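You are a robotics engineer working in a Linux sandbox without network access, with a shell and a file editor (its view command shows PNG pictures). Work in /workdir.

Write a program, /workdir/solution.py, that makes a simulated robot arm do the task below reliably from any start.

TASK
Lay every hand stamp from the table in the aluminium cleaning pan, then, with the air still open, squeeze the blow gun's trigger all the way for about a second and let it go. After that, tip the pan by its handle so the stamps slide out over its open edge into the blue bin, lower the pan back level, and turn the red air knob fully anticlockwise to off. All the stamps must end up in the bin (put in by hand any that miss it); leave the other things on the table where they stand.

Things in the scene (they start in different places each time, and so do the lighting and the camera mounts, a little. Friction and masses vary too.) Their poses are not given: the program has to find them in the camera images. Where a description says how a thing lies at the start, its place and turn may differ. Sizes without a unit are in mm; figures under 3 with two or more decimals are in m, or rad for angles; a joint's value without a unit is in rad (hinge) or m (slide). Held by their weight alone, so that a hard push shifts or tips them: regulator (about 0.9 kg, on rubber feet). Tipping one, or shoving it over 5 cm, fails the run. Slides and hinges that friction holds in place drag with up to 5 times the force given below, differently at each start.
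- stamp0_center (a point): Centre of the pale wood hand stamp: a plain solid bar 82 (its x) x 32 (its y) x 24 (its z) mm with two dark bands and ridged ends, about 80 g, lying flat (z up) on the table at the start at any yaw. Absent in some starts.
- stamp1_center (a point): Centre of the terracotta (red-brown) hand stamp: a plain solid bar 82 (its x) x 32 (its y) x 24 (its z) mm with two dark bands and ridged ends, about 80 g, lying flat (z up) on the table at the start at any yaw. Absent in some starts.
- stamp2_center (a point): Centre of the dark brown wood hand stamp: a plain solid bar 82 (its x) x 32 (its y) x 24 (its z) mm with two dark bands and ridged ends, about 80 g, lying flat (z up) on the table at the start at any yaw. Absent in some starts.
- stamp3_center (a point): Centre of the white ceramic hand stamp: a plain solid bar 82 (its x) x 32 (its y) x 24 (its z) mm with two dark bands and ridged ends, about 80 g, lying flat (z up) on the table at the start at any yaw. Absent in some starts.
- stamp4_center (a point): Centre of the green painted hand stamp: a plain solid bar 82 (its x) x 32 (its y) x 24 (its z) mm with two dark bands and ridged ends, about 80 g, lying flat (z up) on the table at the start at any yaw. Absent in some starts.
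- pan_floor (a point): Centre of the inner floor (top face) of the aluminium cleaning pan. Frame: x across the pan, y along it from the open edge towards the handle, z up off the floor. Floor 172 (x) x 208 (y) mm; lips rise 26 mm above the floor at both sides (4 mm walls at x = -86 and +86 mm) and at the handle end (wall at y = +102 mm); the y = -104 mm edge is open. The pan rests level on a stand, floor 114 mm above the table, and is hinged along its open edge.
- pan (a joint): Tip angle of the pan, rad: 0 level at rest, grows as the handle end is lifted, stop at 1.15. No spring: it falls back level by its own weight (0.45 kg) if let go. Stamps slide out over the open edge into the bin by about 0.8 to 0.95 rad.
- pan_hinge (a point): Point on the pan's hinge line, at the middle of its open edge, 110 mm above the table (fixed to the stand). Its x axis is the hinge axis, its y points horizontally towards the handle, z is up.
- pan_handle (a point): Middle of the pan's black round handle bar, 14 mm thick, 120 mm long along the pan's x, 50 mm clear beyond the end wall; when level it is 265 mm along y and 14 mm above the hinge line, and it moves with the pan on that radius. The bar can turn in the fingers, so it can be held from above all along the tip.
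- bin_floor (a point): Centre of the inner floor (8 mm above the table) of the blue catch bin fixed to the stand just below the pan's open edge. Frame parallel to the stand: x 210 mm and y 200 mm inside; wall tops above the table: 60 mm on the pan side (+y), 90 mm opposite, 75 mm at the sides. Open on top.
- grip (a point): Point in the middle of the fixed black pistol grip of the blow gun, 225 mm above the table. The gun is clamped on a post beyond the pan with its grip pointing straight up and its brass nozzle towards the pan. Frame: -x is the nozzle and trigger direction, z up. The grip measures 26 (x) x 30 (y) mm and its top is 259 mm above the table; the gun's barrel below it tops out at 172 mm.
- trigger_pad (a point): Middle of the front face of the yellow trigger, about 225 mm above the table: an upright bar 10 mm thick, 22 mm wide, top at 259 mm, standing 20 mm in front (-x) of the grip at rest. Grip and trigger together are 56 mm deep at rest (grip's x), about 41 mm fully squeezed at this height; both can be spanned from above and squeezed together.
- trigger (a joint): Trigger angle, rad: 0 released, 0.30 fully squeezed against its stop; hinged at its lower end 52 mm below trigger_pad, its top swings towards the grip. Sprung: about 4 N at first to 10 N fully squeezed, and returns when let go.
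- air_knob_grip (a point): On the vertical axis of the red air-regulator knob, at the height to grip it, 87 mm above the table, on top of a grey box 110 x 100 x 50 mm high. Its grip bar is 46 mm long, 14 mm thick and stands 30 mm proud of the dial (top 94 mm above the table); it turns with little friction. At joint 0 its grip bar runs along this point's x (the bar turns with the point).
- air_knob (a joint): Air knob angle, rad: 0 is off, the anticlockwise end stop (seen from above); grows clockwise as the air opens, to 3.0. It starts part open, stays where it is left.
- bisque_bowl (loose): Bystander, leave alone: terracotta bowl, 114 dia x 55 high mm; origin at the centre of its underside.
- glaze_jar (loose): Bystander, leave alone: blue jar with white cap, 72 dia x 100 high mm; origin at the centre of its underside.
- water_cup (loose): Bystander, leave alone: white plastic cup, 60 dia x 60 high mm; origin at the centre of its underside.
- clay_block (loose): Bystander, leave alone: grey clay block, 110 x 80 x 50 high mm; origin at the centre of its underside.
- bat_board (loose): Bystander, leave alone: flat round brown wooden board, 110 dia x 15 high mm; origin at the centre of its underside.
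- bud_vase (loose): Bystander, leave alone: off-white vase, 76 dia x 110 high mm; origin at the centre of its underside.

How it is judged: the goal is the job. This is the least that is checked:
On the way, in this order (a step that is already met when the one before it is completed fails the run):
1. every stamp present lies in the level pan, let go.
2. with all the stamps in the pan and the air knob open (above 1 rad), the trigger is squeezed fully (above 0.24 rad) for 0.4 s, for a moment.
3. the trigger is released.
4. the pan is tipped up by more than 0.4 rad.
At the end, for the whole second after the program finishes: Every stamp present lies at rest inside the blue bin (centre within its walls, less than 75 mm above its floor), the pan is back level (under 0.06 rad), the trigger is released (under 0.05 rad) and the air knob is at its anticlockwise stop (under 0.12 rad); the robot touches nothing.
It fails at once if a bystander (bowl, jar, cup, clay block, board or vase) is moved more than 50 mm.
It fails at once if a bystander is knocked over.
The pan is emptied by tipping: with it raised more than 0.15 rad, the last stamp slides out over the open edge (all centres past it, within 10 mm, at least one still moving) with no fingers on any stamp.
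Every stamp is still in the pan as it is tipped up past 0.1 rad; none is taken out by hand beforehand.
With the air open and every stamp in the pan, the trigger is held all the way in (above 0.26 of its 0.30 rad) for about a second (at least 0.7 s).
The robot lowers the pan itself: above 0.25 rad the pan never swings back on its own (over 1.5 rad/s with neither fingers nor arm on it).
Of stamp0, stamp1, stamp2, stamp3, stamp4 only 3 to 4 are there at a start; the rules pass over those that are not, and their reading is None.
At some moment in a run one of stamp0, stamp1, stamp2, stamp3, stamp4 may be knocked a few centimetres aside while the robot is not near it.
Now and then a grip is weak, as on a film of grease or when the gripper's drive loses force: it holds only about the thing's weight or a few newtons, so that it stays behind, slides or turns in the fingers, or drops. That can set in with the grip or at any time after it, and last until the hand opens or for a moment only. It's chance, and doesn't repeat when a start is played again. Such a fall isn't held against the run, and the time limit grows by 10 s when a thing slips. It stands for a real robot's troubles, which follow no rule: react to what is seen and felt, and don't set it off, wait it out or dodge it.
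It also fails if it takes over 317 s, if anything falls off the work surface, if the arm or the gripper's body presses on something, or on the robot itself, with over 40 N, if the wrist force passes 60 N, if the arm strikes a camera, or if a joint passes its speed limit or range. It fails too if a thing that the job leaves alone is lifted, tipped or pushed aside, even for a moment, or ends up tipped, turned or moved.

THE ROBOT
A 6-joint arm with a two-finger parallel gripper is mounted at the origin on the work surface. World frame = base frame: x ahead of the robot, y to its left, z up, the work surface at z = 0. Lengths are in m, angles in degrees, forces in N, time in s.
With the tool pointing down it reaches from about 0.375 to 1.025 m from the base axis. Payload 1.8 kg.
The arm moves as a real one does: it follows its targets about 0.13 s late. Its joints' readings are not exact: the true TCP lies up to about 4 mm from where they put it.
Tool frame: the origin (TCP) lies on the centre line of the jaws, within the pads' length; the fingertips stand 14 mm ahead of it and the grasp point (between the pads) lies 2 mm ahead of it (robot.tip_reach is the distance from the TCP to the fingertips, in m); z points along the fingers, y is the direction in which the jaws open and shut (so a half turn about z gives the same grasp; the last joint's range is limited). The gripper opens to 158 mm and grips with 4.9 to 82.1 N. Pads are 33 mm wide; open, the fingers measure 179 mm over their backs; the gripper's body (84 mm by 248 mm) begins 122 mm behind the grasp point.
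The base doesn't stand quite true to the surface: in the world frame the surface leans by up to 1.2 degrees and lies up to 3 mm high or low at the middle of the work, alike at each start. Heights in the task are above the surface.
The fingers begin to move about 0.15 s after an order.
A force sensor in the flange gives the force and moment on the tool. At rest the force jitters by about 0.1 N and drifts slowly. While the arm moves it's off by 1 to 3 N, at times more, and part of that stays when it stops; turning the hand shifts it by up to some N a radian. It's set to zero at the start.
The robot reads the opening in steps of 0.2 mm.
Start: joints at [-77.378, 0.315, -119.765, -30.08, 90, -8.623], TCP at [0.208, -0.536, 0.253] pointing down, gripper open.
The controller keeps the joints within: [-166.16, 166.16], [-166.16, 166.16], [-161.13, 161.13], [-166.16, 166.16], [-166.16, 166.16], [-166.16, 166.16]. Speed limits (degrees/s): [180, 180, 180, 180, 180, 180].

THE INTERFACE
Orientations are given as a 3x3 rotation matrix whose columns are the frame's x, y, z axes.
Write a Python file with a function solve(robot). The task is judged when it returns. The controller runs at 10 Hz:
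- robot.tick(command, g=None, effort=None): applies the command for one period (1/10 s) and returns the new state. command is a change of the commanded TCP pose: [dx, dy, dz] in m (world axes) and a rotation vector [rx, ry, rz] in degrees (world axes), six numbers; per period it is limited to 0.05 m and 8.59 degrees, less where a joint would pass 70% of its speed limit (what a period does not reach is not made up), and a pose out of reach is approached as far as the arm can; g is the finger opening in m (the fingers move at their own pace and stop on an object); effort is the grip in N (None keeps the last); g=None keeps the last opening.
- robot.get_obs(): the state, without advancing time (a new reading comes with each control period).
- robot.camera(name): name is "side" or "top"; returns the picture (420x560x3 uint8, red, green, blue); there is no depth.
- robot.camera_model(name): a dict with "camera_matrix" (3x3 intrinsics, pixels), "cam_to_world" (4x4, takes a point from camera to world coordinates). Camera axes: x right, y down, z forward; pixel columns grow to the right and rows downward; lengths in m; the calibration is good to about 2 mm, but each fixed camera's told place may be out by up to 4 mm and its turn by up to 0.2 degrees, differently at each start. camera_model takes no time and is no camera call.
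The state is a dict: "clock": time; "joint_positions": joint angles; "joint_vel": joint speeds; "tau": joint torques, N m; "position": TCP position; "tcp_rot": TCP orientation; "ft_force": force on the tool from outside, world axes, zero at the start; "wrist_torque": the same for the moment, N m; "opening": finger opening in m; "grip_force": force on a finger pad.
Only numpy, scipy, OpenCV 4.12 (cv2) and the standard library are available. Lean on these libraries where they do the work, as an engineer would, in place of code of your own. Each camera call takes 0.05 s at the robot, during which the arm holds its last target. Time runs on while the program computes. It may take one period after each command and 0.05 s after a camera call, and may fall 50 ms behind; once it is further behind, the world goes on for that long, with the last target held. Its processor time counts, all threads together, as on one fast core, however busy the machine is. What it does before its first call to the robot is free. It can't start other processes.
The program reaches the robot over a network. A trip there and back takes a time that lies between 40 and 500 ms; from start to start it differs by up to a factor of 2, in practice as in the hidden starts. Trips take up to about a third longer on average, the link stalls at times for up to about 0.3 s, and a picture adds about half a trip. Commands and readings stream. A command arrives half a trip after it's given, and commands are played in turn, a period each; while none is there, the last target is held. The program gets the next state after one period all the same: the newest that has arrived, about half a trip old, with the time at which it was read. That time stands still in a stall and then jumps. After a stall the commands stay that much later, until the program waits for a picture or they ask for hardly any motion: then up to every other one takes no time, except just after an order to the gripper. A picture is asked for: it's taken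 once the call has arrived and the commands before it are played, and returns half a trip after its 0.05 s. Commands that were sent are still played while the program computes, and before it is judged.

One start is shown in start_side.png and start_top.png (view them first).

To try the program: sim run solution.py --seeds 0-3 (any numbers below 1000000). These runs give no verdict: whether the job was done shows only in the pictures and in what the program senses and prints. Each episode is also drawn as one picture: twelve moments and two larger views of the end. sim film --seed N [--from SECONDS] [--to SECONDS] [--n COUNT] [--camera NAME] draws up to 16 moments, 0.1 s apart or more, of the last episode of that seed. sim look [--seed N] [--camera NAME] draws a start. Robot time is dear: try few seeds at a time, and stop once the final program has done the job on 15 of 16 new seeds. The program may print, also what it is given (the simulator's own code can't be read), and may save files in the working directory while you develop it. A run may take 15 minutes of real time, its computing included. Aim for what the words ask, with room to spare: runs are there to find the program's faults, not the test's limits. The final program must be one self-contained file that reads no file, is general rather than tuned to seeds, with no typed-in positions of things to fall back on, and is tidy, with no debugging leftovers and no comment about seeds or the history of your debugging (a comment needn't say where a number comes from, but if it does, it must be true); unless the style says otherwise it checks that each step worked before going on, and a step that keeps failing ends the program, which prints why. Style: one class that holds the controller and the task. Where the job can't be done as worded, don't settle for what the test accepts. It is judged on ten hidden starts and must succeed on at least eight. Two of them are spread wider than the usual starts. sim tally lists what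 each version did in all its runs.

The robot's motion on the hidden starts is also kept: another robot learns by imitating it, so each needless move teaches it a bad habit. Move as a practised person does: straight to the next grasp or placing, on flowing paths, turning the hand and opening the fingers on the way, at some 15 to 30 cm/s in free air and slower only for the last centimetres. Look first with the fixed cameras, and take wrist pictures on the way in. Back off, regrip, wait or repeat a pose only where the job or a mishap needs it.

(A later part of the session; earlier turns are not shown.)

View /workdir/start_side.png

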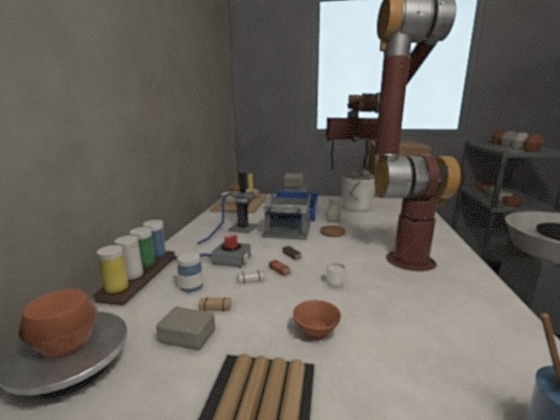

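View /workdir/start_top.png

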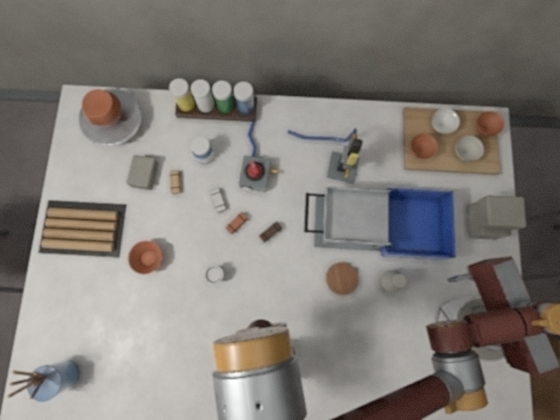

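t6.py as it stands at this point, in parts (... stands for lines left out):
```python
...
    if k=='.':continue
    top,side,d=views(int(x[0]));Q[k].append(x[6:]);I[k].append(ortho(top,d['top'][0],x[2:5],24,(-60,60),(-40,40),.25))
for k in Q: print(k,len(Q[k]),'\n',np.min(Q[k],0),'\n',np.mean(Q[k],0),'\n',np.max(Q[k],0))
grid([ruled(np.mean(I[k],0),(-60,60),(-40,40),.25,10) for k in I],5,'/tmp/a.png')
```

View /workdir/pics/film_37_6.png

```bash
cd /workdir; python3 show.py 1643682 look_again,pick | tail -75 | head -40; python3 show.py 1710898 squeeze,shut travel;  python3 show.py 1710808 squeeze,tip,shut travel
cat > pv.py <<'E'
import pickle,sys
from util import grid,cv2
log,pics,d=pickle.load(open(f'logs/l_{sys.argv[1]}.pkl','rb'));ims=[]
for n,im,o,h,ph in pics[int(sys.argv[2]):]:
    im=im.copy();cv2.putText(im,'%.1f %s'%(o['clock'],ph[-40:]),(3,15),0,.5,(255,255,0));ims.append(im)
grid(ims[:12],3,'/tmp/a.png')
E
python3 pv.py 1643682 -9
```

View /tmp/a.png

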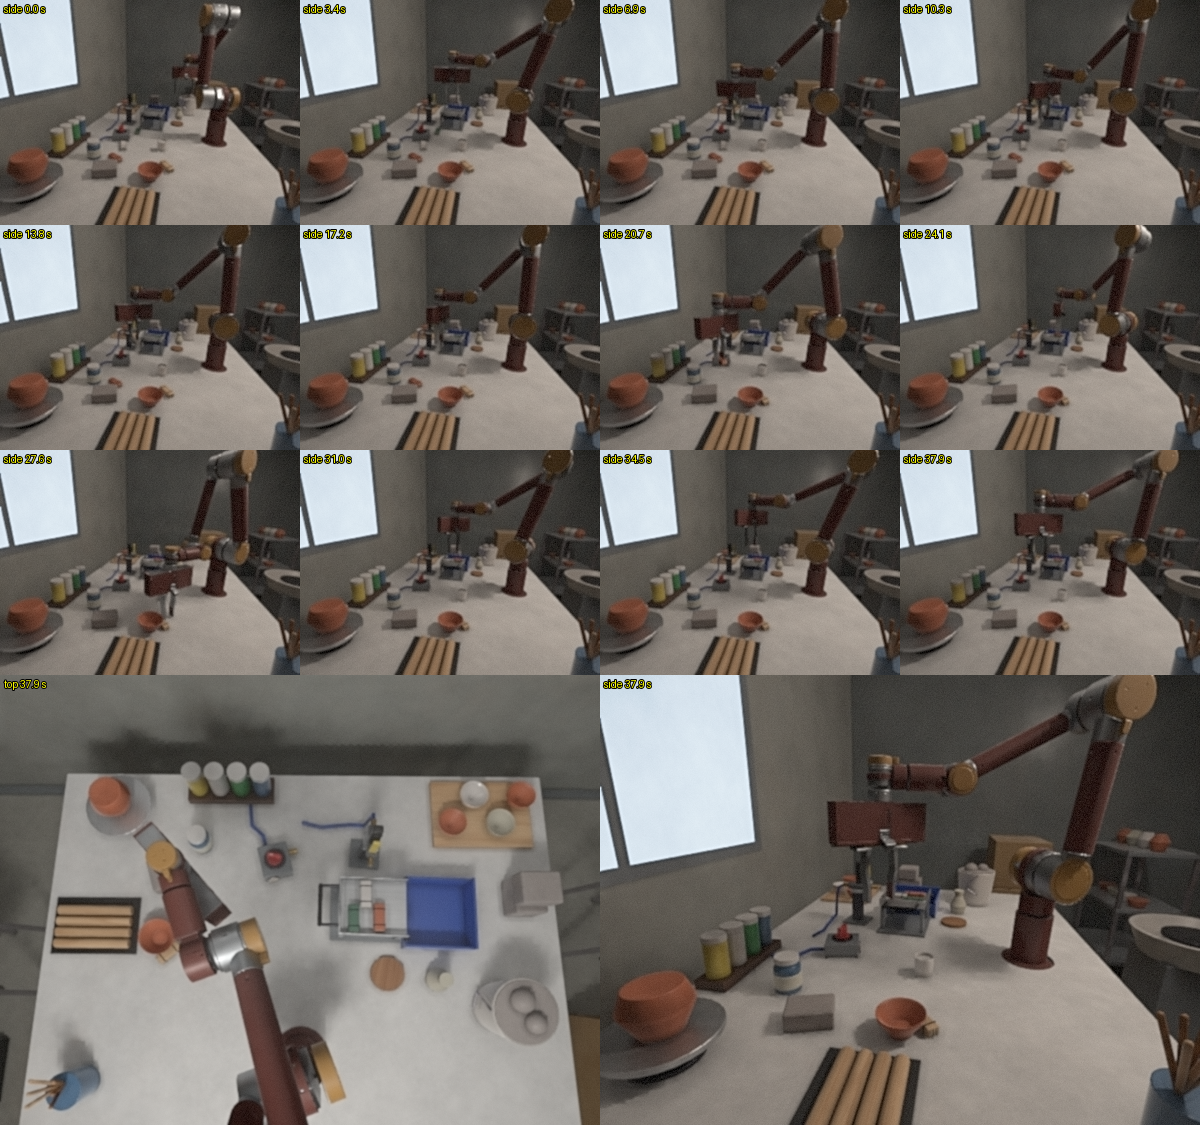

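```text
28.07 /open_to/wait_for/step [291.0 365.6  21.0] -0.83 [-0.1 -0.1 -0.4] g52 10.0 gf0.0 [-2.6  0.6 -0.2] -0.027
28.16 /open_to/wait_for/step [291.0 365.6  21.0] -0.83 [-0.1 -0.1 -0.4] g52 12.2 gf0.0 [-2.6  0.1  0.4] -0.016
28.27 /open_to/wait_for/step [291.0 365.6  21.0] -0.83 [-0.1 -0.1 -0.3] g52 40.2 gf0.0 [-2.6  0.6  0.4] -0.030
28.37 /open_to/wait_for/step [291.0 365.6  21.0] -0.83 [-0.1 -0.1 -0.4] g52 50.2 gf0.0 [-1.9  1.1  0.2] -0.028
28.46 ain/travel/follow/step [291.0 365.6  25.0] -0.83 [-0.0 -0.1 -4.3] g52 51.9 gf0.0 [-2.5  0.7  0.4] -0.032
28.57 ain/travel/follow/step [291.0 365.6  36.4] -0.83 [ -0.3  -0.3 -16.1] g52 51.9 gf0.0 [-2.3  0.4 -0.2] -0.017
28.66 ain/travel/follow/step [291.1 365.3  55.7] -0.83 [ -0.2  -0.0 -34.7] g52 52.1 gf0.0 [-2.3  1.1 -1.3] -0.028
28.77 ain/travel/follow/step [292.4 362.2  80.8] -0.83 [ -3.8   1.6 -52.5] g60 52.1 gf0.0 [-2.2  1.8 -2.1] -0.051
28.88 ain/travel/follow/step [295.3 355.3 103.5] -0.83 [ -8.5   6.8 -61.0] g60 52.1 gf0.0 [-2.5  0.4 -2.9] -0.021
28.95 ain/travel/follow/step [300.9 342.0 126.8] -0.83 [-14.4  19.5 -68.2] g60 52.3 gf0.0 [-3.1  1.4 -2.2] -0.037
29.07 ain/travel/follow/step [307.9 325.7 143.8] -0.83 [-19.1  32.9 -56.6] g60 59.3 gf0.0 [-2.1  2.1 -2.0] -0.021
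29.18 ain/travel/follow/step [317.4 303.9 157.8] -0.83 [-24.4  43.9 -46.0] g60 60.0 gf0.0 [-1.7  1.0 -0.9] -0.035
29.27 ain/travel/follow/step [327.9 279.7 167.7] -0.83 [-28.3  54.4 -35.7] g60 60.0 gf0.0 [-3.3  0.7  0.1] -0.045
29.37 ain/travel/follow/step [338.9 254.3 174.1] -0.83 [-32.0  62.3 -28.1] g60 60.0 gf0.0 [-3.0  0.9 -0.4] -0.031
29.48 ain/travel/follow/step [349.8 228.5 179.2] -0.83 [-31.4  64.6 -19.6] g60 60.0 gf0.0 [-2.5  0.4  1.1] -0.046
29.57 ain/travel/follow/step [360.3 202.5 184.1] -0.83 [-30.2  69.2 -15.2] g60 60.0 gf0.0 [-2.3  1.8  0.2] -0.047
29.68 ain/travel/follow/step [370.4 176.3 188.9] -0.83 [-27.6  68.0 -13.0] g60 60.0 gf0.0 [-2.3  0.9 -0.8] -0.012
29.77 ain/travel/follow/step [380.0 150.0 193.6] -0.83 [-27.6  70.6 -13.5] g60 60.0 gf0.0 [-3.4  0.0 -0.7] -0.048
29.87 ain/travel/follow/step [388.9 123.3 198.2] -0.83 [-26.0  71.2 -13.3] g60 60.0 gf0.0 [-2.3  1.2  0.2] -0.046
29.98 ain/travel/follow/step [397.2  96.5 202.7] -0.83 [-25.6  69.3 -15.0] g60 60.0 gf0.0 [-1.1  1.1  0.6] -0.048
30.05 ain/travel/follow/step [404.8  69.4 207.2] -0.83 [-27.6  76.6 -17.5] g60 60.0 gf0.0 [-2.4  1.4 -1.4] -0.035
30.18 ain/travel/follow/step [411.7  42.2 211.6] -0.83 [-22.8  70.9 -16.0] g60 60.0 gf0.0 [-3.1  1.2 -1.9] -0.047
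30.26 ain/travel/follow/step [417.8  14.8 216.0] -0.83 [-22.1  76.2 -16.8] g60 60.0 gf0.0 [-2.3  1.3  0.4] -0.031
30.37 ain/travel/follow/step [423.2 -12.8 220.5] -0.83 [-19.3  74.7 -16.5] g60 60.0 gf0.0 [-3.5  0.4  0.4] -0.017
30.47 ain/travel/follow/step [427.8 -40.5 224.9] -0.83 [-17.0  75.4 -15.7] g60 60.0 gf0.0 [-3.6  0.6  0.6] -0.035
30.57 ain/travel/follow/step [431.7 -68.4 229.5] -0.83 [-14.2  76.0 -14.1] g60 60.0 gf0.0 [-2.3  0.8  0.5] -0.042
30.65 ain/travel/follow/step [435.0 -96.2 234.0] -0.83 [-13.1  80.9 -15.0] g60 60.0 gf0.0 [-2.6  1.0 -1.1] -0.046
30.77 ain/travel/follow/step [ 437.7 -124.2  238.7] -0.83 [-10.0  74.5 -14.1] g60 60.0 gf0.0 [-2.8  0.5 -1.1] -0.039
30.84 ain/travel/follow/step [ 439.7 -152.2  243.5] -0.83 [ -9.3  84.0 -15.9] g60 60.0 gf0.0 [-1.2  0.5 -1.3] -0.022
30.97 ain/travel/follow/step [ 441.3 -180.1  248.4] -0.83 [ -6.7  77.4 -15.0] g60 60.0 gf0.0 [-2.3  0.1 -0.1] -0.052
31.07 ain/travel/follow/step [ 442.5 -208.1  253.4] -0.83 [ -5.1  77.6 -15.4] g60 60.0 gf0.0 [-1.8 -0.4  0.3] -0.046
31.15 ain/travel/follow/step [ 443.2 -236.1  258.6] -0.83 [ -4.1  84.3 -16.8] g60 60.0 gf0.0 [-0.3 -0.6 -1.1] -0.028
31.25 ain/travel/follow/step [ 443.7 -264.0  263.9] -0.83 [ -2.9  84.7 -17.5] g60 60.0 gf0.0 [-2.8  1.5 -1.2] -0.040
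31.37 ain/travel/follow/step [ 444.0 -292.0  269.4] -0.83 [ -1.5  80.2 -17.1] g60 60.0 gf0.0 [-3.4  0.3 -1.1] -0.041
31.48 ain/travel/follow/step [ 444.2 -319.9  275.0] -0.83 [ -0.6  78.0 -17.2] g60 60.0 gf0.0 [-3.4 -0.4  0.2] -0.029
31.56 ain/travel/follow/step [ 444.3 -347.7  280.6] -0.83 [ -0.1  82.6 -18.4] g60 60.0 gf0.0 [-3.4 -0.3 -2.6] -0.058
31.68 ain/travel/follow/step [ 444.6 -375.7  285.8] -0.83 [  0.4  78.1 -17.2] g60 60.0 gf0.0 [-2.3  1.1 -1.0] -0.031
31.77 ain/travel/follow/step [ 444.9 -402.8  289.7] -0.83 [  0.5  77.3 -15.6] g60 60.0 gf0.0 [-3.2 -0.1 -0.9] -0.026
31.88 ain/travel/follow/step [ 445.4 -423.1  290.7] -0.83 [  0.7  69.7 -11.3] g60 60.0 gf0.0 [-2.3  0.3  1.0] -0.033
31.96 ain/travel/follow/step [ 445.7 -435.2  287.1] -0.83 [ 0.9 58.8 -3.8] g60 60.0 gf0.0 [-3.1  0.6 -0.1] -0.018
logs/l_1710898.pkl reg yaw -0.10 knob 1.17
30.65 squeeze_trigger/step   [596.8 -32.5 232.0] -1.49 [-0.3 -3.0  5.0] g70 96.1 gf0.0 [ 0.8 -0.3 -0.1] -0.003
30.75 squeeze_trigger/step   [596.8 -32.5 232.0] -1.49 [-0.8 -1.5  0.1] g60 96.1 gf0.0 [-0.9 -0.7 -0.7] -0.011
30.86 squeeze_trigger/step   [596.8 -32.5 232.0] -1.49 [-0.2 -0.7 -0.3] g50 83.9 gf0.0 [ 0.6 -1.5  0.1] -0.011
30.95 squeeze_trigger/step   [596.8 -32.5 232.0] -1.49 [-0.3 -0.7 -0.0] g40 65.2 gf2.9 [-5.7 -0.9  4.8] -0.085
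31.06 squeeze_trigger/step   [596.8 -32.5 232.0] -1.49 [-0.5 -0.8 -0.2] g30 53.3 gf4.2 [-7.1 -1.2  6.2] -0.082
31.15 squeeze_trigger/step   [596.8 -32.5 232.0] -1.49 [-0.9 -0.8 -0.6] g30 44.0 gf8.3 [-6.8 -2.6  2.3] -0.086
31.25 squeeze_trigger/step   [596.8 -32.5 232.0] -1.49 [ 0.3 -0.7 -0.6] g30 41.3 gf21.1 [ 7.3 -3.2 -6.1] -0.273
31.34 squeeze_trigger/step   [596.9 -32.5 232.0] -1.49 [ 0.2 -0.7 -0.6] g30 41.1 gf21.0 [ 4.8 -2.5 -4.7] -0.256
31.45 squeeze_trigger/step   [597.0 -32.5 232.0] -1.49 [ 0.1 -0.7 -0.6] g30 41.3 gf21.0 [ 5.0 -2.6 -5.3] -0.272
31.55 squeeze_trigger/step   [597.1 -32.5 232.0] -1.49 [-0.0 -0.7 -0.6] g30 41.3 gf21.0 [ 5.3 -2.8 -5.1] -0.269
31.66 squeeze_trigger/step   [597.2 -32.5 232.0] -1.49 [-0.1 -0.8 -0.6] g30 41.3 gf21.0 [ 5.2 -2.8 -4.9] -0.266
31.75 squeeze_trigger/step   [597.2 -32.5 232.0] -1.49 [-0.2 -0.8 -0.6] g30 41.1 gf21.0 [ 4.6 -2.6 -4.5] -0.268
31.86 squeeze_trigger/step   [597.3 -32.5 232.0] -1.49 [-0.2 -0.7 -0.7] g30 41.1 gf20.9 [ 2.5 -2.3 -2.1] -0.277
31.95 squeeze_trigger/step   [597.3 -32.5 232.0] -1.49 [-0.2 -0.8 -0.6] g30 41.1 gf20.9 [ 2.1 -2.4 -1.5] -0.265
32.06 squeeze_trigger/step   [597.3 -32.5 232.0] -1.49 [-0.2 -0.8 -0.6] g30 41.1 gf20.9 [ 1.5 -2.5 -0.8] -0.262
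32.16 /open_to/wait_for/step [597.3 -32.5 232.0] -1.49 [-0.2 -0.8 -0.6] g88 41.1 gf20.9 [ 0.8 -2.7 -0.5] -0.260
32.25 /open_to/wait_for/step [597.3 -32.5 232.0] -1.49 [-0.2 -0.8 -0.6] g88 41.1 gf20.9 [ 1.0 -2.8  0.1] -0.257
32.35 /open_to/wait_for/step [597.3 -32.5 232.0] -1.49 [-0.7 -0.7 -0.2] g88 51.4 gf4.0 [-8.1 -2.3  5.6] -0.017
32.45 /open_to/wait_for/step [597.3 -32.5 232.0] -1.49 [-0.4  0.9 -1.1] g88 77.9 gf0.0 [ 0.2 -0.6 -0.4] -0.004
32.55 /open_to/wait_for/step [597.3 -32.5 232.0] -1.49 [ 0.0  1.8 -0.7] g88 86.8 gf0.0 [-0.1 -0.8 -0.5] -0.013
43.35 for_grip/wait_for/step [591.4 248.4  85.0] -1.97 [1.6 0.4 5.6] g8 44.0 gf0.0 [ 0.2 -2.6  0.1] -0.012
43.36 for_grip/wait_for/step [591.4 248.4  85.0] -1.97 [1.5 0.4 5.1] g8 44.0 gf0.0 [ 0.1 -2.0 -0.1] 0.000
43.36 for_grip/wait_for/step [591.4 248.4  85.0] -1.97 [1.5 0.4 5.1] g8 44.0 gf0.0 [ 0.1 -2.0 -0.1] 0.000
43.66 for_grip/wait_for/step [591.4 248.4  85.0] -1.97 [0.6 0.5 0.3] g8 15.1 gf5.8 [-0.1 -1.8 -0.7] -0.126
43.76 hut_air/turn_knob/step [591.4 248.4  85.0] -1.93 [0.7 0.4 0.3] g8 15.1 gf5.8 [-0.2 -1.7  0.6] -0.115
43.85 hut_air/turn_knob/step [591.4 248.4  85.0] -1.85 [0.7 0.5 0.3] g8 15.1 gf5.8 [ 0.7 -2.0  1.0] -0.126
43.95 hut_air/turn_knob/step [591.4 248.4  85.0] -1.74 [0.6 0.4 0.3] g8 15.1 gf5.8 [ 0.9 -1.3  0.7] -0.119
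44.05 hut_air/turn_knob/step [591.4 248.4  85.0] -1.63 [0.6 0.4 0.3] g8 15.3 gf5.9 [ 1.2 -1.5  0.6] -0.158
44.16 hut_air/turn_knob/step [591.4 248.4  85.0] -1.52 [0.6 0.4 0.3] g8 15.3 gf5.9 [ 2.2 -1.3  1.1] -0.172
44.25 hut_air/turn_knob/step [591.4 248.4  85.0] -1.41 [0.7 0.4 0.3] g8 15.3 gf5.9 [ 2.7 -1.4  0.8] -0.170
44.35 hut_air/turn_knob/step [591.4 248.4  85.0] -1.30 [0.7 0.3 0.3] g8 15.3 gf5.9 [ 1.1 -1.3  1.8] -0.174
44.46 hut_air/turn_knob/step [591.4 248.4  85.0] -1.19 [0.8 0.3 0.4] g8 15.3 gf6.0 [ 2.7 -1.1  1.1] -0.164
44.55 hut_air/turn_knob/step [591.4 248.4  85.0] -1.08 [0.8 0.2 0.3] g8 15.3 gf6.0 [ 3.4 -0.4  0.8] -0.160
44.66 hut_air/turn_knob/step [591.4 248.4  85.0] -0.97 [0.8 0.2 0.3] g8 15.3 gf6.0 [ 2.0 -0.5  0.5] -0.162
44.75 hut_air/turn_knob/step [591.4 248.4  85.0] -0.86 [0.8 0.2 0.4] g8 15.3 gf6.0 [2.8 0.4 1.0] -0.162
44.85 hut_air/turn_knob/step [591.4 248.4  85.0] -0.75 [0.7 0.2 0.3] g8 15.3 gf6.0 [2.2 1.3 0.6] -0.163
44.94 hut_air/turn_knob/step [591.4 248.4  85.0] -0.64 [0.8 0.2 0.3] g8 15.3 gf6.0 [0.7 0.5 0.2] -0.160
45.04 hut_air/turn_knob/step [591.4 248.4  85.0] -0.53 [0.7 0.2 0.3] g8 15.3 gf6.0 [ 0.3  2.1 -0.2] -0.153
45.16 hut_air/turn_knob/step [591.4 248.4  85.0] -0.42 [0.7 0.3 0.3] g8 15.3 gf6.0 [1.8 1.4 0.0] -0.152
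45.24 hut_air/turn_knob/step [591.4 248.4  85.0] -0.34 [0.7 0.3 0.3] g8 15.3 gf6.0 [1.2 2.0 1.3] -0.149
45.36 hut_air/turn_knob/step [591.4 248.4  85.0] -0.29 [0.7 0.3 0.3] g8 15.3 gf6.0 [0.3 2.7 0.9] -0.140
45.46 hut_air/turn_knob/step [591.4 248.4  85.0] -0.25 [0.7 0.4 0.4] g8 15.3 gf6.0 [0.0 1.2 1.7] -0.132
45.55 hut_air/turn_knob/step [591.4 248.4  85.0] -0.22 [0.7 0.4 0.3] g8 15.3 gf5.9 [0.2 1.8 0.3] -0.133
45.65 hut_air/turn_knob/step [591.4 248.4  85.0] -0.19 [0.7 0.5 0.3] g8 15.3 gf5.9 [0.5 1.2 0.4] -0.133
45.74 hut_air/turn_knob/step [591.4 248.4  85.0] -0.16 [0.7 0.5 0.3] g8 15.3 gf5.9 [-0.5  2.8  0.2] -0.128
45.86 hut_air/turn_knob/step [591.4 248.4  85.0] -0.13 [0.6 0.5 0.3] g8 15.3 gf5.9 [-0.4  2.3  1.4] -0.136
45.96 hut_air/turn_knob/step [591.4 248.4  85.0] -0.10 [0.6 0.5 0.3] g8 15.3 gf5.9 [-1.0  2.7  0.1] -0.135
46.06 hut_air/turn_knob/step [591.4 248.4  85.0] -0.07 [0.6 0.6 0.3] g8 15.3 gf5.9 [-0.7  2.8  0.7] -0.115
46.15 hut_air/turn_knob/step [591.4 248.4  85.0] -0.04 [0.6 0.6 0.3] g8 15.3 gf5.9 [-0.9  2.9  0.8] -0.118
46.24 hut_air/turn_knob/step [591.4 248.4  85.0] -0.01 [0.6 0.6 0.3] g8 15.3 gf5.9 [-1.2  2.8  0.4] -0.116
46.34 hut_air/turn_knob/step [591.4 248.4  85.0] 0.02 [0.6 0.6 0.3] g8 15.3 gf5.9 [-1.1  2.5  0.8] -0.115
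46.45 hut_air/turn_knob/step [591.4 248.4  85.0] 0.05 [0.6 0.6 0.3] g8 15.3 gf6.1 [-1.7  2.7  1.4] -0.170
46.55 hut_air/turn_knob/step [591.4 248.4  85.0] 0.08 [0.5 0.4 0.3] g8 15.5 gf6.3 [-2.9  2.1  1.9] -0.225
46.66 /open_to/wait_for/step [591.4 248.4  85.0] 0.08 [0.5 0.3 0.3] g40 15.5 gf6.4 [-3.0  2.1  3.6] -0.221
46.76 /open_to/wait_for/step [591.4 248.4  85.0] 0.08 [0.5 0.2 0.3] g40 15.8 gf6.4 [-3.0  1.7  3.7] -0.249
46.85 /open_to/wait_for/step [591.4 248.4  85.0] 0.08 [0.4 0.2 0.2] g40 15.8 gf6.4 [-4.1  2.2  4.2] -0.228
46.95 /open_to/wait_for/step [591.4 248.4  85.0] 0.08 [0.4 0.2 0.3] g40 15.5 gf6.4 [-4.0  1.6  3.6] -0.226
47.06 /open_to/wait_for/step [591.4 248.4  85.0] 0.08 [-1.0 -0.1 -1.6] g40 28.0 gf0.0 [-4.4  2.2 -0.3] 0.046
47.16 /open_to/wait_for/step [591.4 248.4  85.0] 0.08 [-1.3 -0.3 -2.0] g40 38.5 gf0.0 [-4.4  1.5  0.0] 0.049
47.26 o_straight/follow/step [591.4 248.4  88.4] 0.08 [-1.3 -0.2 -5.3] g40 39.9 gf0.0 [-3.2  1.5  0.3] 0.048
47.36 o_straight/follow/step [591.4 248.4  98.3] 0.08 [ -1.3  -0.3 -15.3] g40 39.9 gf0.0 [-3.3  1.1  0.5] 0.040
47.45 o_straight/follow/step [591.4 248.4 115.0] 0.08 [ -1.3  -0.2 -31.9] g40 39.9 gf0.0 [-3.4  1.1  0.4] 0.029
47.56 o_straight/follow/step [591.4 248.4 131.7] 0.08 [ -1.3  -0.2 -48.6] g40 39.9 gf0.0 [-3.3  1.8 -0.7] 0.046
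47.65 o_straight/follow/step [591.4 248.4 141.6] 0.08 [ -2.6  -0.8 -57.7] g40 39.9 gf0.0 [-2.2  1.7 -1.6] 0.045
47.75 o_straight/follow/step [591.4 248.4 145.0] 0.08 [ -3.9  -0.8 -52.6] g40 39.9 gf0.0 [-2.6  2.1 -2.7] 0.039
logs/l_1710808.pkl reg yaw 0.21 knob 1.43
24.90 squeeze_trigger/step   [ 665.2 -164.5  232.0] 1.45 [-0.6 -2.3  7.3] g70 96.1 gf0.0 [-3.0 -4.3  1.2] 0.148
25.01 squeeze_trigger/step   [ 665.2 -164.5  232.0] 1.45 [-0.6 -0.8  1.2] g60 96.1 gf0.0 [-3.1 -4.3 -0.3] 0.145
25.11 squeeze_trigger/step   [ 665.2 -164.5  232.0] 1.45 [-0.6 -0.2 -0.7] g50 91.1 gf0.0 [-3.6 -4.4 -0.1] 0.144
25.21 squeeze_trigger/step   [ 665.2 -164.5  232.0] 1.45 [ 0.4 -0.1  0.3] g40 69.1 gf0.0 [-3.4 -4.2  1.2] 0.134
25.30 squeeze_trigger/step   [ 665.2 -164.5  232.0] 1.45 [-0.5 -0.2 -0.1] g30 57.8 gf3.0 [-10.7  -2.4   5.2] 0.052
25.39 squeeze_trigger/step   [ 665.2 -164.5  232.0] 1.45 [ 0.3 -0.5  0.1] g30 49.2 gf16.5 [ 10.3  -9.8 -16.2] -0.109
25.50 squeeze_trigger/step   [ 665.6 -164.5  232.0] 1.45 [ 2.8 -0.8  0.0] g30 43.5 gf21.4 [ 17.4 -10.8 -13.5] -0.007
25.61 squeeze_trigger/step   [ 666.2 -164.6  232.0] 1.45 [ 2.4 -0.7 -0.1] g30 43.0 gf21.3 [ 17.5 -10.7 -13.2] 0.009
25.71 squeeze_trigger/step   [ 666.7 -164.7  232.0] 1.45 [ 1.9 -0.7 -0.1] g30 42.8 gf21.2 [ 16.9 -10.3 -12.0] 0.024
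25.79 squeeze_trigger/step   [ 667.3 -164.8  232.0] 1.45 [ 1.5 -0.7 -0.1] g30 42.3 gf21.0 [ 16.3 -10.3 -10.7] -0.015
25.91 squeeze_trigger/step   [ 667.9 -164.8  232.0] 1.45 [ 1.2 -0.6 -0.1] g30 42.1 gf20.9 [14.0 -9.4 -7.1] -0.023
25.96 squeeze_trigger/step   [ 668.3 -164.9  232.0] 1.45 [ 0.8 -0.6 -0.1] g30 41.8 gf20.8 [11.3 -8.4 -5.7] -0.016
26.09 squeeze_trigger/step   [ 668.7 -164.9  232.0] 1.45 [ 0.5 -0.5 -0.1] g30 41.8 gf20.6 [ 4.8 -6.5 -1.9] -0.019
26.19 squeeze_trigger/step   [ 668.9 -164.9  232.0] 1.45 [ 0.3 -0.5 -0.1] g30 41.8 gf20.3 [ 1.1 -5.9  0.4] -0.068
26.31 squeeze_trigger/step   [ 669.0 -165.0  232.0] 1.45 [ 0.3 -0.5 -0.2] g30 41.6 gf20.0 [-3.2 -5.0  2.9] -0.086
26.41 squeeze_trigger/step   [ 669.0 -165.0  232.0] 1.45 [ 0.3 -0.5 -0.2] g30 41.6 gf20.0 [-4.0 -4.7  3.0] -0.105
26.51 squeeze_trigger/step   [ 669.0 -165.0  232.0] 1.45 [ 0.3 -0.6 -0.1] g30 41.6 gf20.0 [-4.1 -5.3  3.7] -0.109
26.60 squeeze_trigger/step   [ 669.0 -165.0  232.0] 1.45 [ 0.4 -0.6 -0.1] g30 41.6 gf19.9 [-4.1 -5.5  3.5] -0.114
26.71 squeeze_trigger/step   [ 669.0 -165.0  232.0] 1.45 [ 0.3 -0.5 -0.1] g30 41.6 gf20.1 [-3.5 -5.5  3.7] -0.122
26.80 squeeze_trigger/step   [ 669.0 -165.0  232.0] 1.45 [ 0.3 -0.5 -0.1] g30 41.6 gf20.0 [-3.1 -5.7  3.5] -0.124
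26.88 squeeze_trigger/step   [ 669.0 -165.0  232.0] 1.45 [ 0.4 -0.6 -0.1] g30 41.6 gf20.0 [-2.6 -5.7  3.5] -0.123
27.00 squeeze_trigger/step   [ 669.0 -165.0  232.0] 1.45 [ 0.4 -0.5 -0.1] g30 41.6 gf20.0 [-2.4 -5.9  3.4] -0.124
27.10 /open_to/wait_for/step [ 669.0 -165.0  232.0] 1.45 [ 0.3 -0.6 -0.1] g88 41.6 gf20.0 [-2.0 -6.4  3.1] -0.128
27.21 /open_to/wait_for/step [ 669.0 -165.0  232.0] 1.45 [ 0.3 -0.5 -0.1] g88 41.6 gf20.2 [-1.5 -6.3  3.7] -0.140
27.29 /open_to/wait_for/step [ 669.0 -165.0  232.0] 1.45 [-0.5 -0.5 -0.4] g88 43.7 gf5.0 [-10.1  -3.7  10.5] 0.006
27.40 /open_to/wait_for/step [ 669.0 -165.0  232.0] 1.45 [-1.7  0.5 -2.2] g88 69.3 gf0.0 [-4.2 -5.6  0.2] 0.142
27.51 /open_to/wait_for/step [ 669.0 -165.0  232.0] 1.45 [-1.4  1.3 -2.4] g88 86.0 gf0.0 [-3.2 -4.1  0.7] 0.152
30.01 for_grip/wait_for/step [507.3  35.5 116.0] -0.10 [ 4.1 -0.4 14.2] g0 44.0 gf0.0 [-2.5 -0.2  1.8] 0.030
30.11 for_grip/wait_for/step [507.3  35.5 116.0] -0.10 [ 1.7 -0.1  5.6] g0 44.0 gf0.0 [-3.3 -0.7  0.2] 0.033
30.21 for_grip/wait_for/step [507.3  35.5 116.0] -0.10 [0.5 0.0 1.1] g0 44.0 gf0.0 [-3.6 -0.7 -0.3] 0.037
30.29 for_grip/wait_for/step [507.3  35.5 116.0] -0.10 [0.8 0.2 0.7] g0 29.9 gf0.0 [-2.8  0.2  0.8] 0.049
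30.41 for_grip/wait_for/step [507.3  35.5 116.0] -0.10 [ 0.9 -0.2  0.7] g0 13.4 gf15.0 [-3.4 -1.1  2.2] -0.045
30.51 tip_pan/swing_pan/step [507.3  35.5 117.1] -0.10 [ 0.9 -0.1 -0.5] g0 13.4 gf15.0 [-4.3 -1.0  3.5] -0.038
30.61 tip_pan/swing_pan/step [507.3  35.3 120.3] -0.10 [ 1.0  0.1 -3.7] g0 13.4 gf15.0 [-4.3 -1.0  5.2] -0.031
30.71 tip_pan/swing_pan/step [507.2  34.9 125.7] -0.10 [ 1.0  0.5 -9.1] g0 13.4 gf15.0 [-4.9 -0.9  5.3] -0.032
30.80 tip_pan/swing_pan/step [507.1  34.1 133.0] -0.10 [  1.0   1.3 -16.4] g0 13.4 gf15.0 [-2.3 -1.1  2.6] -0.016
30.91 tip_pan/swing_pan/step [507.0  32.9 142.2] -0.10 [  1.0   2.4 -22.6] g0 13.4 gf15.0 [ 7.4 -2.9 -2.3] -0.010
31.00 tip_pan/swing_pan/step [506.8  31.0 153.1] -0.10 [  1.1   3.9 -28.4] g0 13.4 gf15.0 [ 8.9 -4.1 -4.9] 0.009
31.11 tip_pan/swing_pan/step [506.5  28.2 165.4] -0.10 [  1.0   5.9 -32.7] g0 13.4 gf15.0 [ 8.5 -4.3 -4.3] 0.040
31.20 tip_pan/swing_pan/step [506.2  24.5 178.9] -0.10 [  0.9   8.6 -37.9] g0 13.4 gf15.0 [ 7.6 -5.5 -4.2] 0.008
31.31 tip_pan/swing_pan/step [505.7  19.6 193.3] -0.10 [  0.7  11.6 -40.7] g0 13.4 gf15.0 [ 8.0 -5.2 -4.6] -0.035
31.41 tip_pan/swing_pan/step [505.0  13.6 208.2] -0.10 [  0.7  15.0 -43.6] g0 13.4 gf15.0 [ 6.5 -5.1 -5.7] -0.022
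31.51 tip_pan/swing_pan/step [504.3   6.3 223.3] -0.10 [  0.6  18.9 -45.6] g0 13.4 gf15.0 [ 6.8 -4.6 -5.5] -0.004
31.61 tip_pan/swing_pan/step [503.4  -2.1 238.3] -0.10 [  0.5  22.9 -46.7] g0 13.4 gf15.0 [ 6.2 -3.0 -4.8] -0.027
31.71 tip_pan/swing_pan/step [502.5 -11.5 252.8] -0.10 [  0.5  26.8 -47.0] g0 13.4 gf15.0 [ 4.5 -2.3 -4.6] -0.111
31.80 tip_pan/swing_pan/step [501.4 -21.7 266.6] -0.10 [  0.9  31.1 -47.1] g0 13.4 gf15.0 [ 3.8  0.7 -3.9] -0.119
31.88 tip_pan/swing_pan/step [500.3 -32.5 279.4] -0.10 [  1.3  35.7 -47.7] g0 13.4 gf15.0 [ 2.5  0.9 -1.9] -0.146
32.00 tip_pan/swing_pan/step [499.2 -43.6 291.0] -0.10 [  1.2  37.0 -42.9] g0 13.4 gf15.0 [-0.8  2.6 -1.3] -0.137
32.10 tip_pan/swing_pan/step [498.1 -54.7 301.3] -0.10 [  1.3  39.0 -40.0] g0 13.4 gf15.0 [-1.9  4.0  1.0] -0.143
32.21 tip_pan/swing_pan/step [497.0 -65.4 310.3] -0.10 [  1.3  39.4 -35.6] g0 13.4 gf15.0 [-4.1  4.7  3.0] -0.171
32.31 tip_pan/swing_pan/step [495.9 -75.4 317.9] -0.10 [  1.3  39.5 -32.0] g0 13.4 gf15.0 [-6.1  7.5  4.1] -0.151
32.39 tip_pan/swing_pan/step [495.0 -84.4 324.3] -0.10 [  1.3  40.6 -30.0] g0 13.6 gf15.0 [-8.6 10.3  6.1] -0.137
32.49 tip_pan/swing_pan/step [494.2 -92.1 329.5] -0.10 [  1.1  38.9 -26.3] g0 13.6 gf14.9 [-11.0  11.5   8.1] -0.123
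32.58 tip_pan/swing_pan/step [493.6 -98.3 333.5] -0.10 [  1.4  36.0 -22.7] g0 13.6 gf15.0 [-12.7  12.6  11.5] -0.165
32.71 tip_pan/swing_pan/step [ 493.2 -102.7  336.5] -0.10 [  1.4  28.9 -17.2] g0 13.6 gf15.0 [-12.3  10.8  10.7] -0.179
32.80 tip_pan/swing_pan/step [ 492.9 -105.3  338.4] -0.10 [  1.3  24.3 -14.1] g0 13.4 gf15.0 [-12.1  10.5  12.1] -0.173
32.90 tip_pan/swing_pan/step [ 492.8 -106.1  339.3] -0.10 [  1.0  18.5 -11.0] g0 13.4 gf15.0 [-10.3   9.9   9.4] -0.188
33.00 tip_pan/wait_for/step  [ 492.8 -106.1  339.3] -0.10 [ 0.7 13.8 -8.1] g0 13.4 gf15.0 [-9.8  8.7  9.9] -0.160
33.10 tip_pan/wait_for/step  [ 492.8 -106.1  339.3] -0.10 [ 0.5 10.9 -6.5] g0 13.4 gf15.0 [-8.9  7.0  8.9] -0.157
33.21 tip_pan/wait_for/step  [ 492.8 -106.1  339.3] -0.10 [ 0.4  9.9 -5.8] g0 13.4 gf15.0 [-8.1  7.2  8.7] -0.125
33.30 tip_pan/wait_for/step  [ 492.8 -106.1  339.3] -0.10 [ 0.3  9.8 -5.8] g0 13.4 gf15.0 [-8.0  7.0  8.6] -0.127
33.40 tip_pan/swing_pan/step [ 492.9 -105.0  339.1] -0.10 [ 0.2  8.7 -5.5] g0 13.4 gf15.0 [-7.8  7.3  8.5] -0.131
33.49 tip_pan/swing_pan/step [ 493.2 -102.0  337.8] -0.10 [-0.1  5.7 -4.2] g0 13.4 gf15.0 [-7.9  6.9  8.4] -0.126
33.61 tip_pan/swing_pan/step [493.7 -97.2 335.5] -0.10 [-0.6  0.9 -1.9] g0 13.4 gf15.0 [-7.8  7.0  8.4] -0.131
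33.71 tip_pan/swing_pan/step [494.4 -90.7 332.0] -0.10 [-1.3 -5.6  1.6] g0 13.4 gf15.0 [-8.1  7.1  8.4] -0.088
33.80 tip_pan/swing_pan/step [495.2 -82.7 327.3] -0.10 [ -2.0 -13.2   6.1] g0 13.4 gf15.0 [-5.4  3.7  4.3] -0.071
33.90 tip_pan/swing_pan/step [496.1 -73.6 321.2] -0.10 [ -2.8 -19.7  10.7] g0 13.4 gf15.0 [-1.2  0.9  1.2] -0.055
33.98 tip_pan/swing_pan/step [497.2 -63.5 313.6] -0.10 [ -3.4 -26.2  16.2] g0 13.4 gf15.0 [-1.0  0.2  0.5] -0.013
34.11 tip_pan/swing_pan/step [498.3 -52.8 304.6] -0.10 [ -3.7 -29.7  20.5] g0 13.4 gf15.0 [ 3.2 -5.7 -5.0] 0.037
34.18 tip_pan/swing_pan/step [499.4 -41.9 294.2] -0.10 [ -4.1 -34.9  27.1] g0 13.4 gf15.0 [ 3.9 -6.1 -4.8] 0.073
34.26 tip_pan/swing_pan/step [500.5 -30.9 282.4] -0.10 [ -4.4 -38.3  33.6] g0 13.4 gf15.0 [ 3.1 -4.4 -4.9] 0.058
34.26 tip_pan/swing_pan/step [501.6 -20.2 269.6] -0.10 [ -5.5 -48.9  46.5] g0 13.4 gf15.0 [ 3.1 -4.4 -4.9] 0.058
34.49 tip_pan/swing_pan/step [502.6 -10.1 255.7] -0.10 [ -3.5 -33.5  38.9] g0 13.4 gf15.0 [-0.6 -1.4 -0.8] 0.014
34.61 tip_pan/swing_pan/step [503.6  -0.8 241.1] -0.10 [ -3.4 -32.6  43.1] g0 13.4 gf15.0 [ 0.0 -0.7  0.6] -0.075
34.61 tip_pan/swing_pan/step [504.4   7.5 226.1] -0.10 [ -4.3 -40.9  58.1] g0 13.4 gf15.0 [ 0.0 -0.7  0.6] -0.075
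34.80 tip_pan/swing_pan/step [505.2  14.7 210.9] -0.10 [ -3.0 -30.6  51.7] g0 13.4 gf15.0 [-0.5 -0.8  0.4] -0.073
34.90 tip_pan/swing_pan/step [505.8  20.7 196.0] -0.10 [ -2.6 -26.9  52.4] g0 13.4 gf15.0 [-0.4 -0.5  0.1] -0.089
35.00 tip_pan/swing_pan/step [506.3  25.5 181.6] -0.10 [ -2.4 -22.8  51.8] g0 13.4 gf15.0 [-1.1  0.7 -0.2] -0.068
35.09 tip_pan/swing_pan/step [506.6  29.1 168.1] -0.10 [ -2.0 -19.4  51.4] g0 13.4 gf15.0 [-1.2  0.1 -0.4] -0.065
35.17 tip_pan/swing_pan/step [506.9  31.9 155.7] -0.10 [ -1.8 -16.4  51.1] g0 13.4 gf15.0 [-1.6  0.1 -0.9] -0.064
35.30 tip_pan/swing_pan/step [507.1  33.8 144.9] -0.10 [ -1.4 -11.4  43.4] g0 13.4 gf15.0 [-1.8 -0.8 -0.7] -0.075
35.40 tip_pan/swing_pan/step [507.2  35.0 135.7] -0.10 [-1.1 -8.4 38.7] g0 13.4 gf15.0 [-1.7  1.1 -0.8] -0.052
35.48 tip_pan/swing_pan/step [507.3  35.7 128.3] -0.10 [-0.9 -6.6 35.2] g0 13.4 gf15.0 [-1.4  1.7 -0.4] -0.074
35.61 tip_pan/swing_pan/step [507.4  36.2 123.0] -0.10 [-0.7 -4.0 25.9] g0 13.4 gf15.0 [-1.7  1.0 -1.3] -0.067
35.70 tip_pan/swing_pan/step [507.4  36.4 119.7] -0.10 [-0.6 -2.9 20.0] g0 13.4 gf15.0 [-1.4 -0.1 -1.7] -0.061
35.80 tip_pan/swing_pan/step [507.4  36.4 118.6] -0.10 [-0.5 -1.9 12.8] g0 13.4 gf15.0 [-2.4  0.5 -1.1] -0.061
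35.90 /open_to/wait_for/step [507.4  36.4 118.6] -0.10 [-0.4 -1.3  6.4] g44 13.4 gf15.0 [-3.1 -0.0 -1.3] -0.049
36.00 /open_to/wait_for/step [507.4  36.4 118.6] -0.10 [-0.4 -1.0  2.1] g44 13.4 gf15.0 [-3.1 -0.6 -0.8] -0.056
36.11 /open_to/wait_for/step [507.4  36.4 118.6] -0.10 [-0.3 -1.0  0.4] g44 13.4 gf15.0 [-9.9 -0.4  8.1] -0.067
36.20 /open_to/wait_for/step [507.4  36.4 118.6] -0.10 [ 0.3 -0.1  0.2] g44 17.0 gf0.0 [-3.6  0.2  0.9] 0.030
36.20 /open_to/wait_for/step [507.4  36.4 118.6] -0.10 [ 0.3 -0.1  0.2] g44 17.0 gf0.0 [-3.6  0.2  0.9] 0.030
36.20 /open_to/wait_for/step [507.4  36.4 118.6] -0.10 [ 0.3 -0.1  0.2] g44 17.0 gf0.0 [-3.6  0.2  0.9] 0.030
36.51 /open_to/wait_for/step [507.4  36.4 118.6] -0.10 [ 0.4  0.1 -0.1] g44 44.0 gf0.0 [-3.9 -0.6  0.6] 0.031
38.71 for_grip/wait_for/step [644.8 208.8  85.0] -1.71 [-1.6 -0.7 10.5] g8 44.0 gf0.0 [ 0.1 -1.5  1.1] -0.005
38.80 for_grip/wait_for/step [644.8 208.8  85.0] -1.71 [0.9 0.1 6.5] g8 44.0 gf0.0 [ 1.6 -1.4  0.8] 0.013
38.89 for_grip/wait_for/step [644.8 208.8  85.0] -1.71 [ 1.1 -0.0  2.1] g8 44.0 gf0.0 [ 1.2 -0.3  0.1] 0.019
38.99 for_grip/wait_for/step [644.8 208.8  85.0] -1.71 [0.5 0.1 0.2] g8 39.2 gf0.0 [ 1.0 -1.1  0.0] 0.015
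39.11 for_grip/wait_for/step [644.8 208.8  85.0] -1.71 [ 1.1 -0.0  0.6] g8 14.6 gf6.0 [ 0.5 -0.1  0.2] 0.143
39.20 hut_air/turn_knob/step [644.8 208.8  85.0] -1.67 [1.0 0.0 0.5] g8 14.6 gf5.9 [ 1.3 -0.6  3.4] 0.138
39.30 hut_air/turn_knob/step [644.8 208.8  85.0] -1.59 [1.0 0.0 0.6] g8 14.6 gf5.9 [ 2.8 -0.7  1.2] 0.136
39.41 hut_air/turn_knob/step [644.8 208.8  85.0] -1.48 [ 1.0 -0.0  0.6] g8 14.6 gf5.9 [ 2.3 -0.5  2.1] 0.100
39.49 hut_air/turn_knob/step [644.8 208.8  85.0] -1.37 [ 1.0 -0.2  0.6] g8 13.9 gf6.0 [ 2.5 -1.4  2.3] -0.143
39.61 hut_air/turn_knob/step [644.8 208.8  85.0] -1.26 [ 1.0 -0.2  0.6] g8 13.9 gf6.0 [ 3.0 -0.1  0.6] -0.125
39.70 hut_air/turn_knob/step [644.8 208.8  85.0] -1.15 [ 1.0 -0.3  0.6] g8 13.9 gf6.0 [ 1.1 -0.8  1.9] -0.155
39.81 hut_air/turn_knob/step [644.8 208.8  85.0] -1.04 [ 1.0 -0.2  0.6] g8 13.9 gf6.0 [ 1.8 -0.4  2.4] -0.143
39.91 hut_air/turn_knob/step [644.8 208.8  85.0] -0.93 [ 1.1 -0.2  0.6] g8 13.9 gf6.0 [ 0.2 -0.2  1.2] -0.149
40.01 hut_air/turn_knob/step [644.8 208.8  85.0] -0.82 [ 1.1 -0.2  0.6] g8 13.9 gf6.0 [2.3 0.3 0.6] -0.141
40.09 hut_air/turn_knob/step [644.8 208.8  85.0] -0.71 [ 1.1 -0.2  0.6] g8 13.9 gf6.0 [ 2.1 -0.1  1.0] -0.155
40.20 hut_air/turn_knob/step [644.8 208.8  85.0] -0.60 [ 1.0 -0.2  0.6] g8 13.9 gf6.0 [0.8 0.7 1.3] -0.157
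40.29 hut_air/turn_knob/step [644.8 208.8  85.0] -0.49 [ 1.0 -0.2  0.6] g8 13.9 gf6.0 [0.8 0.4 1.2] -0.171
40.41 hut_air/turn_knob/step [644.8 208.8  85.0] -0.38 [ 1.1 -0.2  0.6] g8 13.9 gf6.0 [1.0 0.1 0.9] -0.129
40.51 hut_air/turn_knob/step [644.8 208.8  85.0] -0.27 [ 1.1 -0.1  0.6] g8 13.9 gf6.0 [0.6 0.5 0.3] -0.133
40.61 hut_air/turn_knob/step [644.8 208.8  85.0] -0.16 [ 1.0 -0.1  0.6] g8 13.9 gf6.0 [-0.2  0.3  1.0] -0.118
40.70 hut_air/turn_knob/step [644.8 208.8  85.0] -0.06 [ 1.0 -0.1  0.5] g8 14.1 gf6.0 [0.2 0.3 0.2] -0.129
40.80 hut_air/turn_knob/step [644.8 208.8  85.0] 0.00 [ 1.0 -0.1  0.6] g8 14.1 gf6.0 [-0.8 -0.2  0.5] -0.133
40.90 hut_air/turn_knob/step [644.8 208.8  85.0] 0.05 [ 1.0 -0.1  0.6] g8 13.9 gf6.0 [-0.3 -0.1  1.5] -0.119
41.01 hut_air/turn_knob/step [644.8 208.8  85.0] 0.08 [ 1.1 -0.1  0.6] g8 13.9 gf6.0 [-0.1  0.1  0.7] -0.112
41.10 hut_air/turn_knob/step [644.8 208.8  85.0] 0.11 [ 1.1 -0.0  0.6] g8 14.1 gf6.0 [-1.0 -0.8  0.5] -0.100
41.16 hut_air/turn_knob/step [644.8 208.8  85.0] 0.14 [ 1.0 -0.0  0.6] g8 14.1 gf6.0 [-1.1 -0.4  0.7] -0.085
41.29 hut_air/turn_knob/step [644.8 208.8  85.0] 0.17 [ 1.1 -0.0  0.6] g8 14.1 gf6.0 [-1.3 -0.6  0.5] -0.088
41.41 hut_air/turn_knob/step [644.8 208.8  85.0] 0.20 [ 1.1 -0.0  0.6] g8 14.1 gf6.0 [-1.0 -0.3  0.5] -0.074
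41.51 hut_air/turn_knob/step [644.8 208.8  85.0] 0.23 [1.1 0.0 0.6] g8 14.1 gf6.0 [-1.4 -0.3  0.9] -0.065
41.58 hut_air/turn_knob/step [644.8 208.8  85.0] 0.26 [1.1 0.0 0.6] g8 14.1 gf6.0 [-0.9 -0.2  1.2] -0.082
41.69 hut_air/turn_knob/step [644.8 208.8  85.0] 0.29 [ 1.1 -0.0  0.6] g8 14.1 gf6.0 [-1.7 -0.3  0.4] -0.081
41.81 hut_air/turn_knob/step [644.8 208.8  85.0] 0.32 [1.1 0.0 0.6] g8 14.1 gf6.0 [-1.6 -1.8  0.9] -0.083
41.91 hut_air/turn_knob/step [644.8 208.8  85.0] 0.35 [0.8 0.1 0.6] g8 14.1 gf6.1 [-3.5 -1.4  3.1] -0.168
42.00 hut_air/turn_knob/step [644.8 208.8  85.0] 0.38 [0.8 0.1 0.6] g8 14.8 gf6.2 [-4.0 -2.0  4.4] -0.189
42.09 hut_air/turn_knob/step [644.8 208.8  85.0] 0.41 [0.7 0.0 0.5] g8 15.5 gf6.4 [-4.6 -0.9  4.6] -0.182
42.21 /open_to/wait_for/step [644.8 208.8  85.0] 0.41 [ 0.6 -0.0  0.4] g40 16.5 gf6.6 [-4.1 -1.8  4.7] -0.226
42.31 /open_to/wait_for/step [644.8 208.8  85.0] 0.41 [0.7 0.2 0.4] g40 17.0 gf6.8 [-4.3 -2.1  5.3] -0.243
42.40 /open_to/wait_for/step [644.8 208.8  85.0] 0.41 [0.7 0.2 0.3] g40 17.7 gf6.9 [-4.2 -2.1  5.7] -0.218
42.50 /open_to/wait_for/step [644.8 208.8  85.0] 0.41 [-0.2  0.3 -0.7] g40 24.4 gf0.0 [-4.2 -1.5  0.7] 0.082
42.61 /open_to/wait_for/step [644.8 208.8  85.0] 0.41 [-1.5 -0.0 -2.3] g40 38.2 gf0.0 [-4.6 -1.2 -0.2] 0.092
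42.69 o_straight/follow/step [644.8 208.8  88.4] 0.41 [-0.9  0.1 -5.1] g40 39.7 gf0.0 [-4.1 -0.6  1.6] 0.084
42.76 o_straight/follow/step [644.8 208.8  98.3] 0.41 [ -1.5   0.1 -15.6] g40 39.9 gf0.0 [-4.4 -1.8  0.2] 0.080
42.90 o_straight/follow/step [644.8 208.8 115.0] 0.41 [ -1.0   0.1 -31.7] g40 39.9 gf0.0 [-3.6 -1.1  0.9] 0.070
42.98 o_straight/follow/step [644.8 208.8 131.7] 0.41 [ -1.9  -0.1 -48.9] g40 39.9 gf0.0 [-3.2 -1.4 -0.5] 0.088
43.10 o_straight/follow/step [644.8 208.8 141.6] 0.41 [ -4.8  -0.5 -52.5] g40 39.9 gf0.0 [-5.2 -2.1 -2.4] 0.069
43.21 o_straight/follow/step [644.8 208.8 145.0] 0.41 [ -1.7  -0.3 -36.5] g40 39.9 gf0.0 [-5.2 -1.6  0.5] 0.093
```

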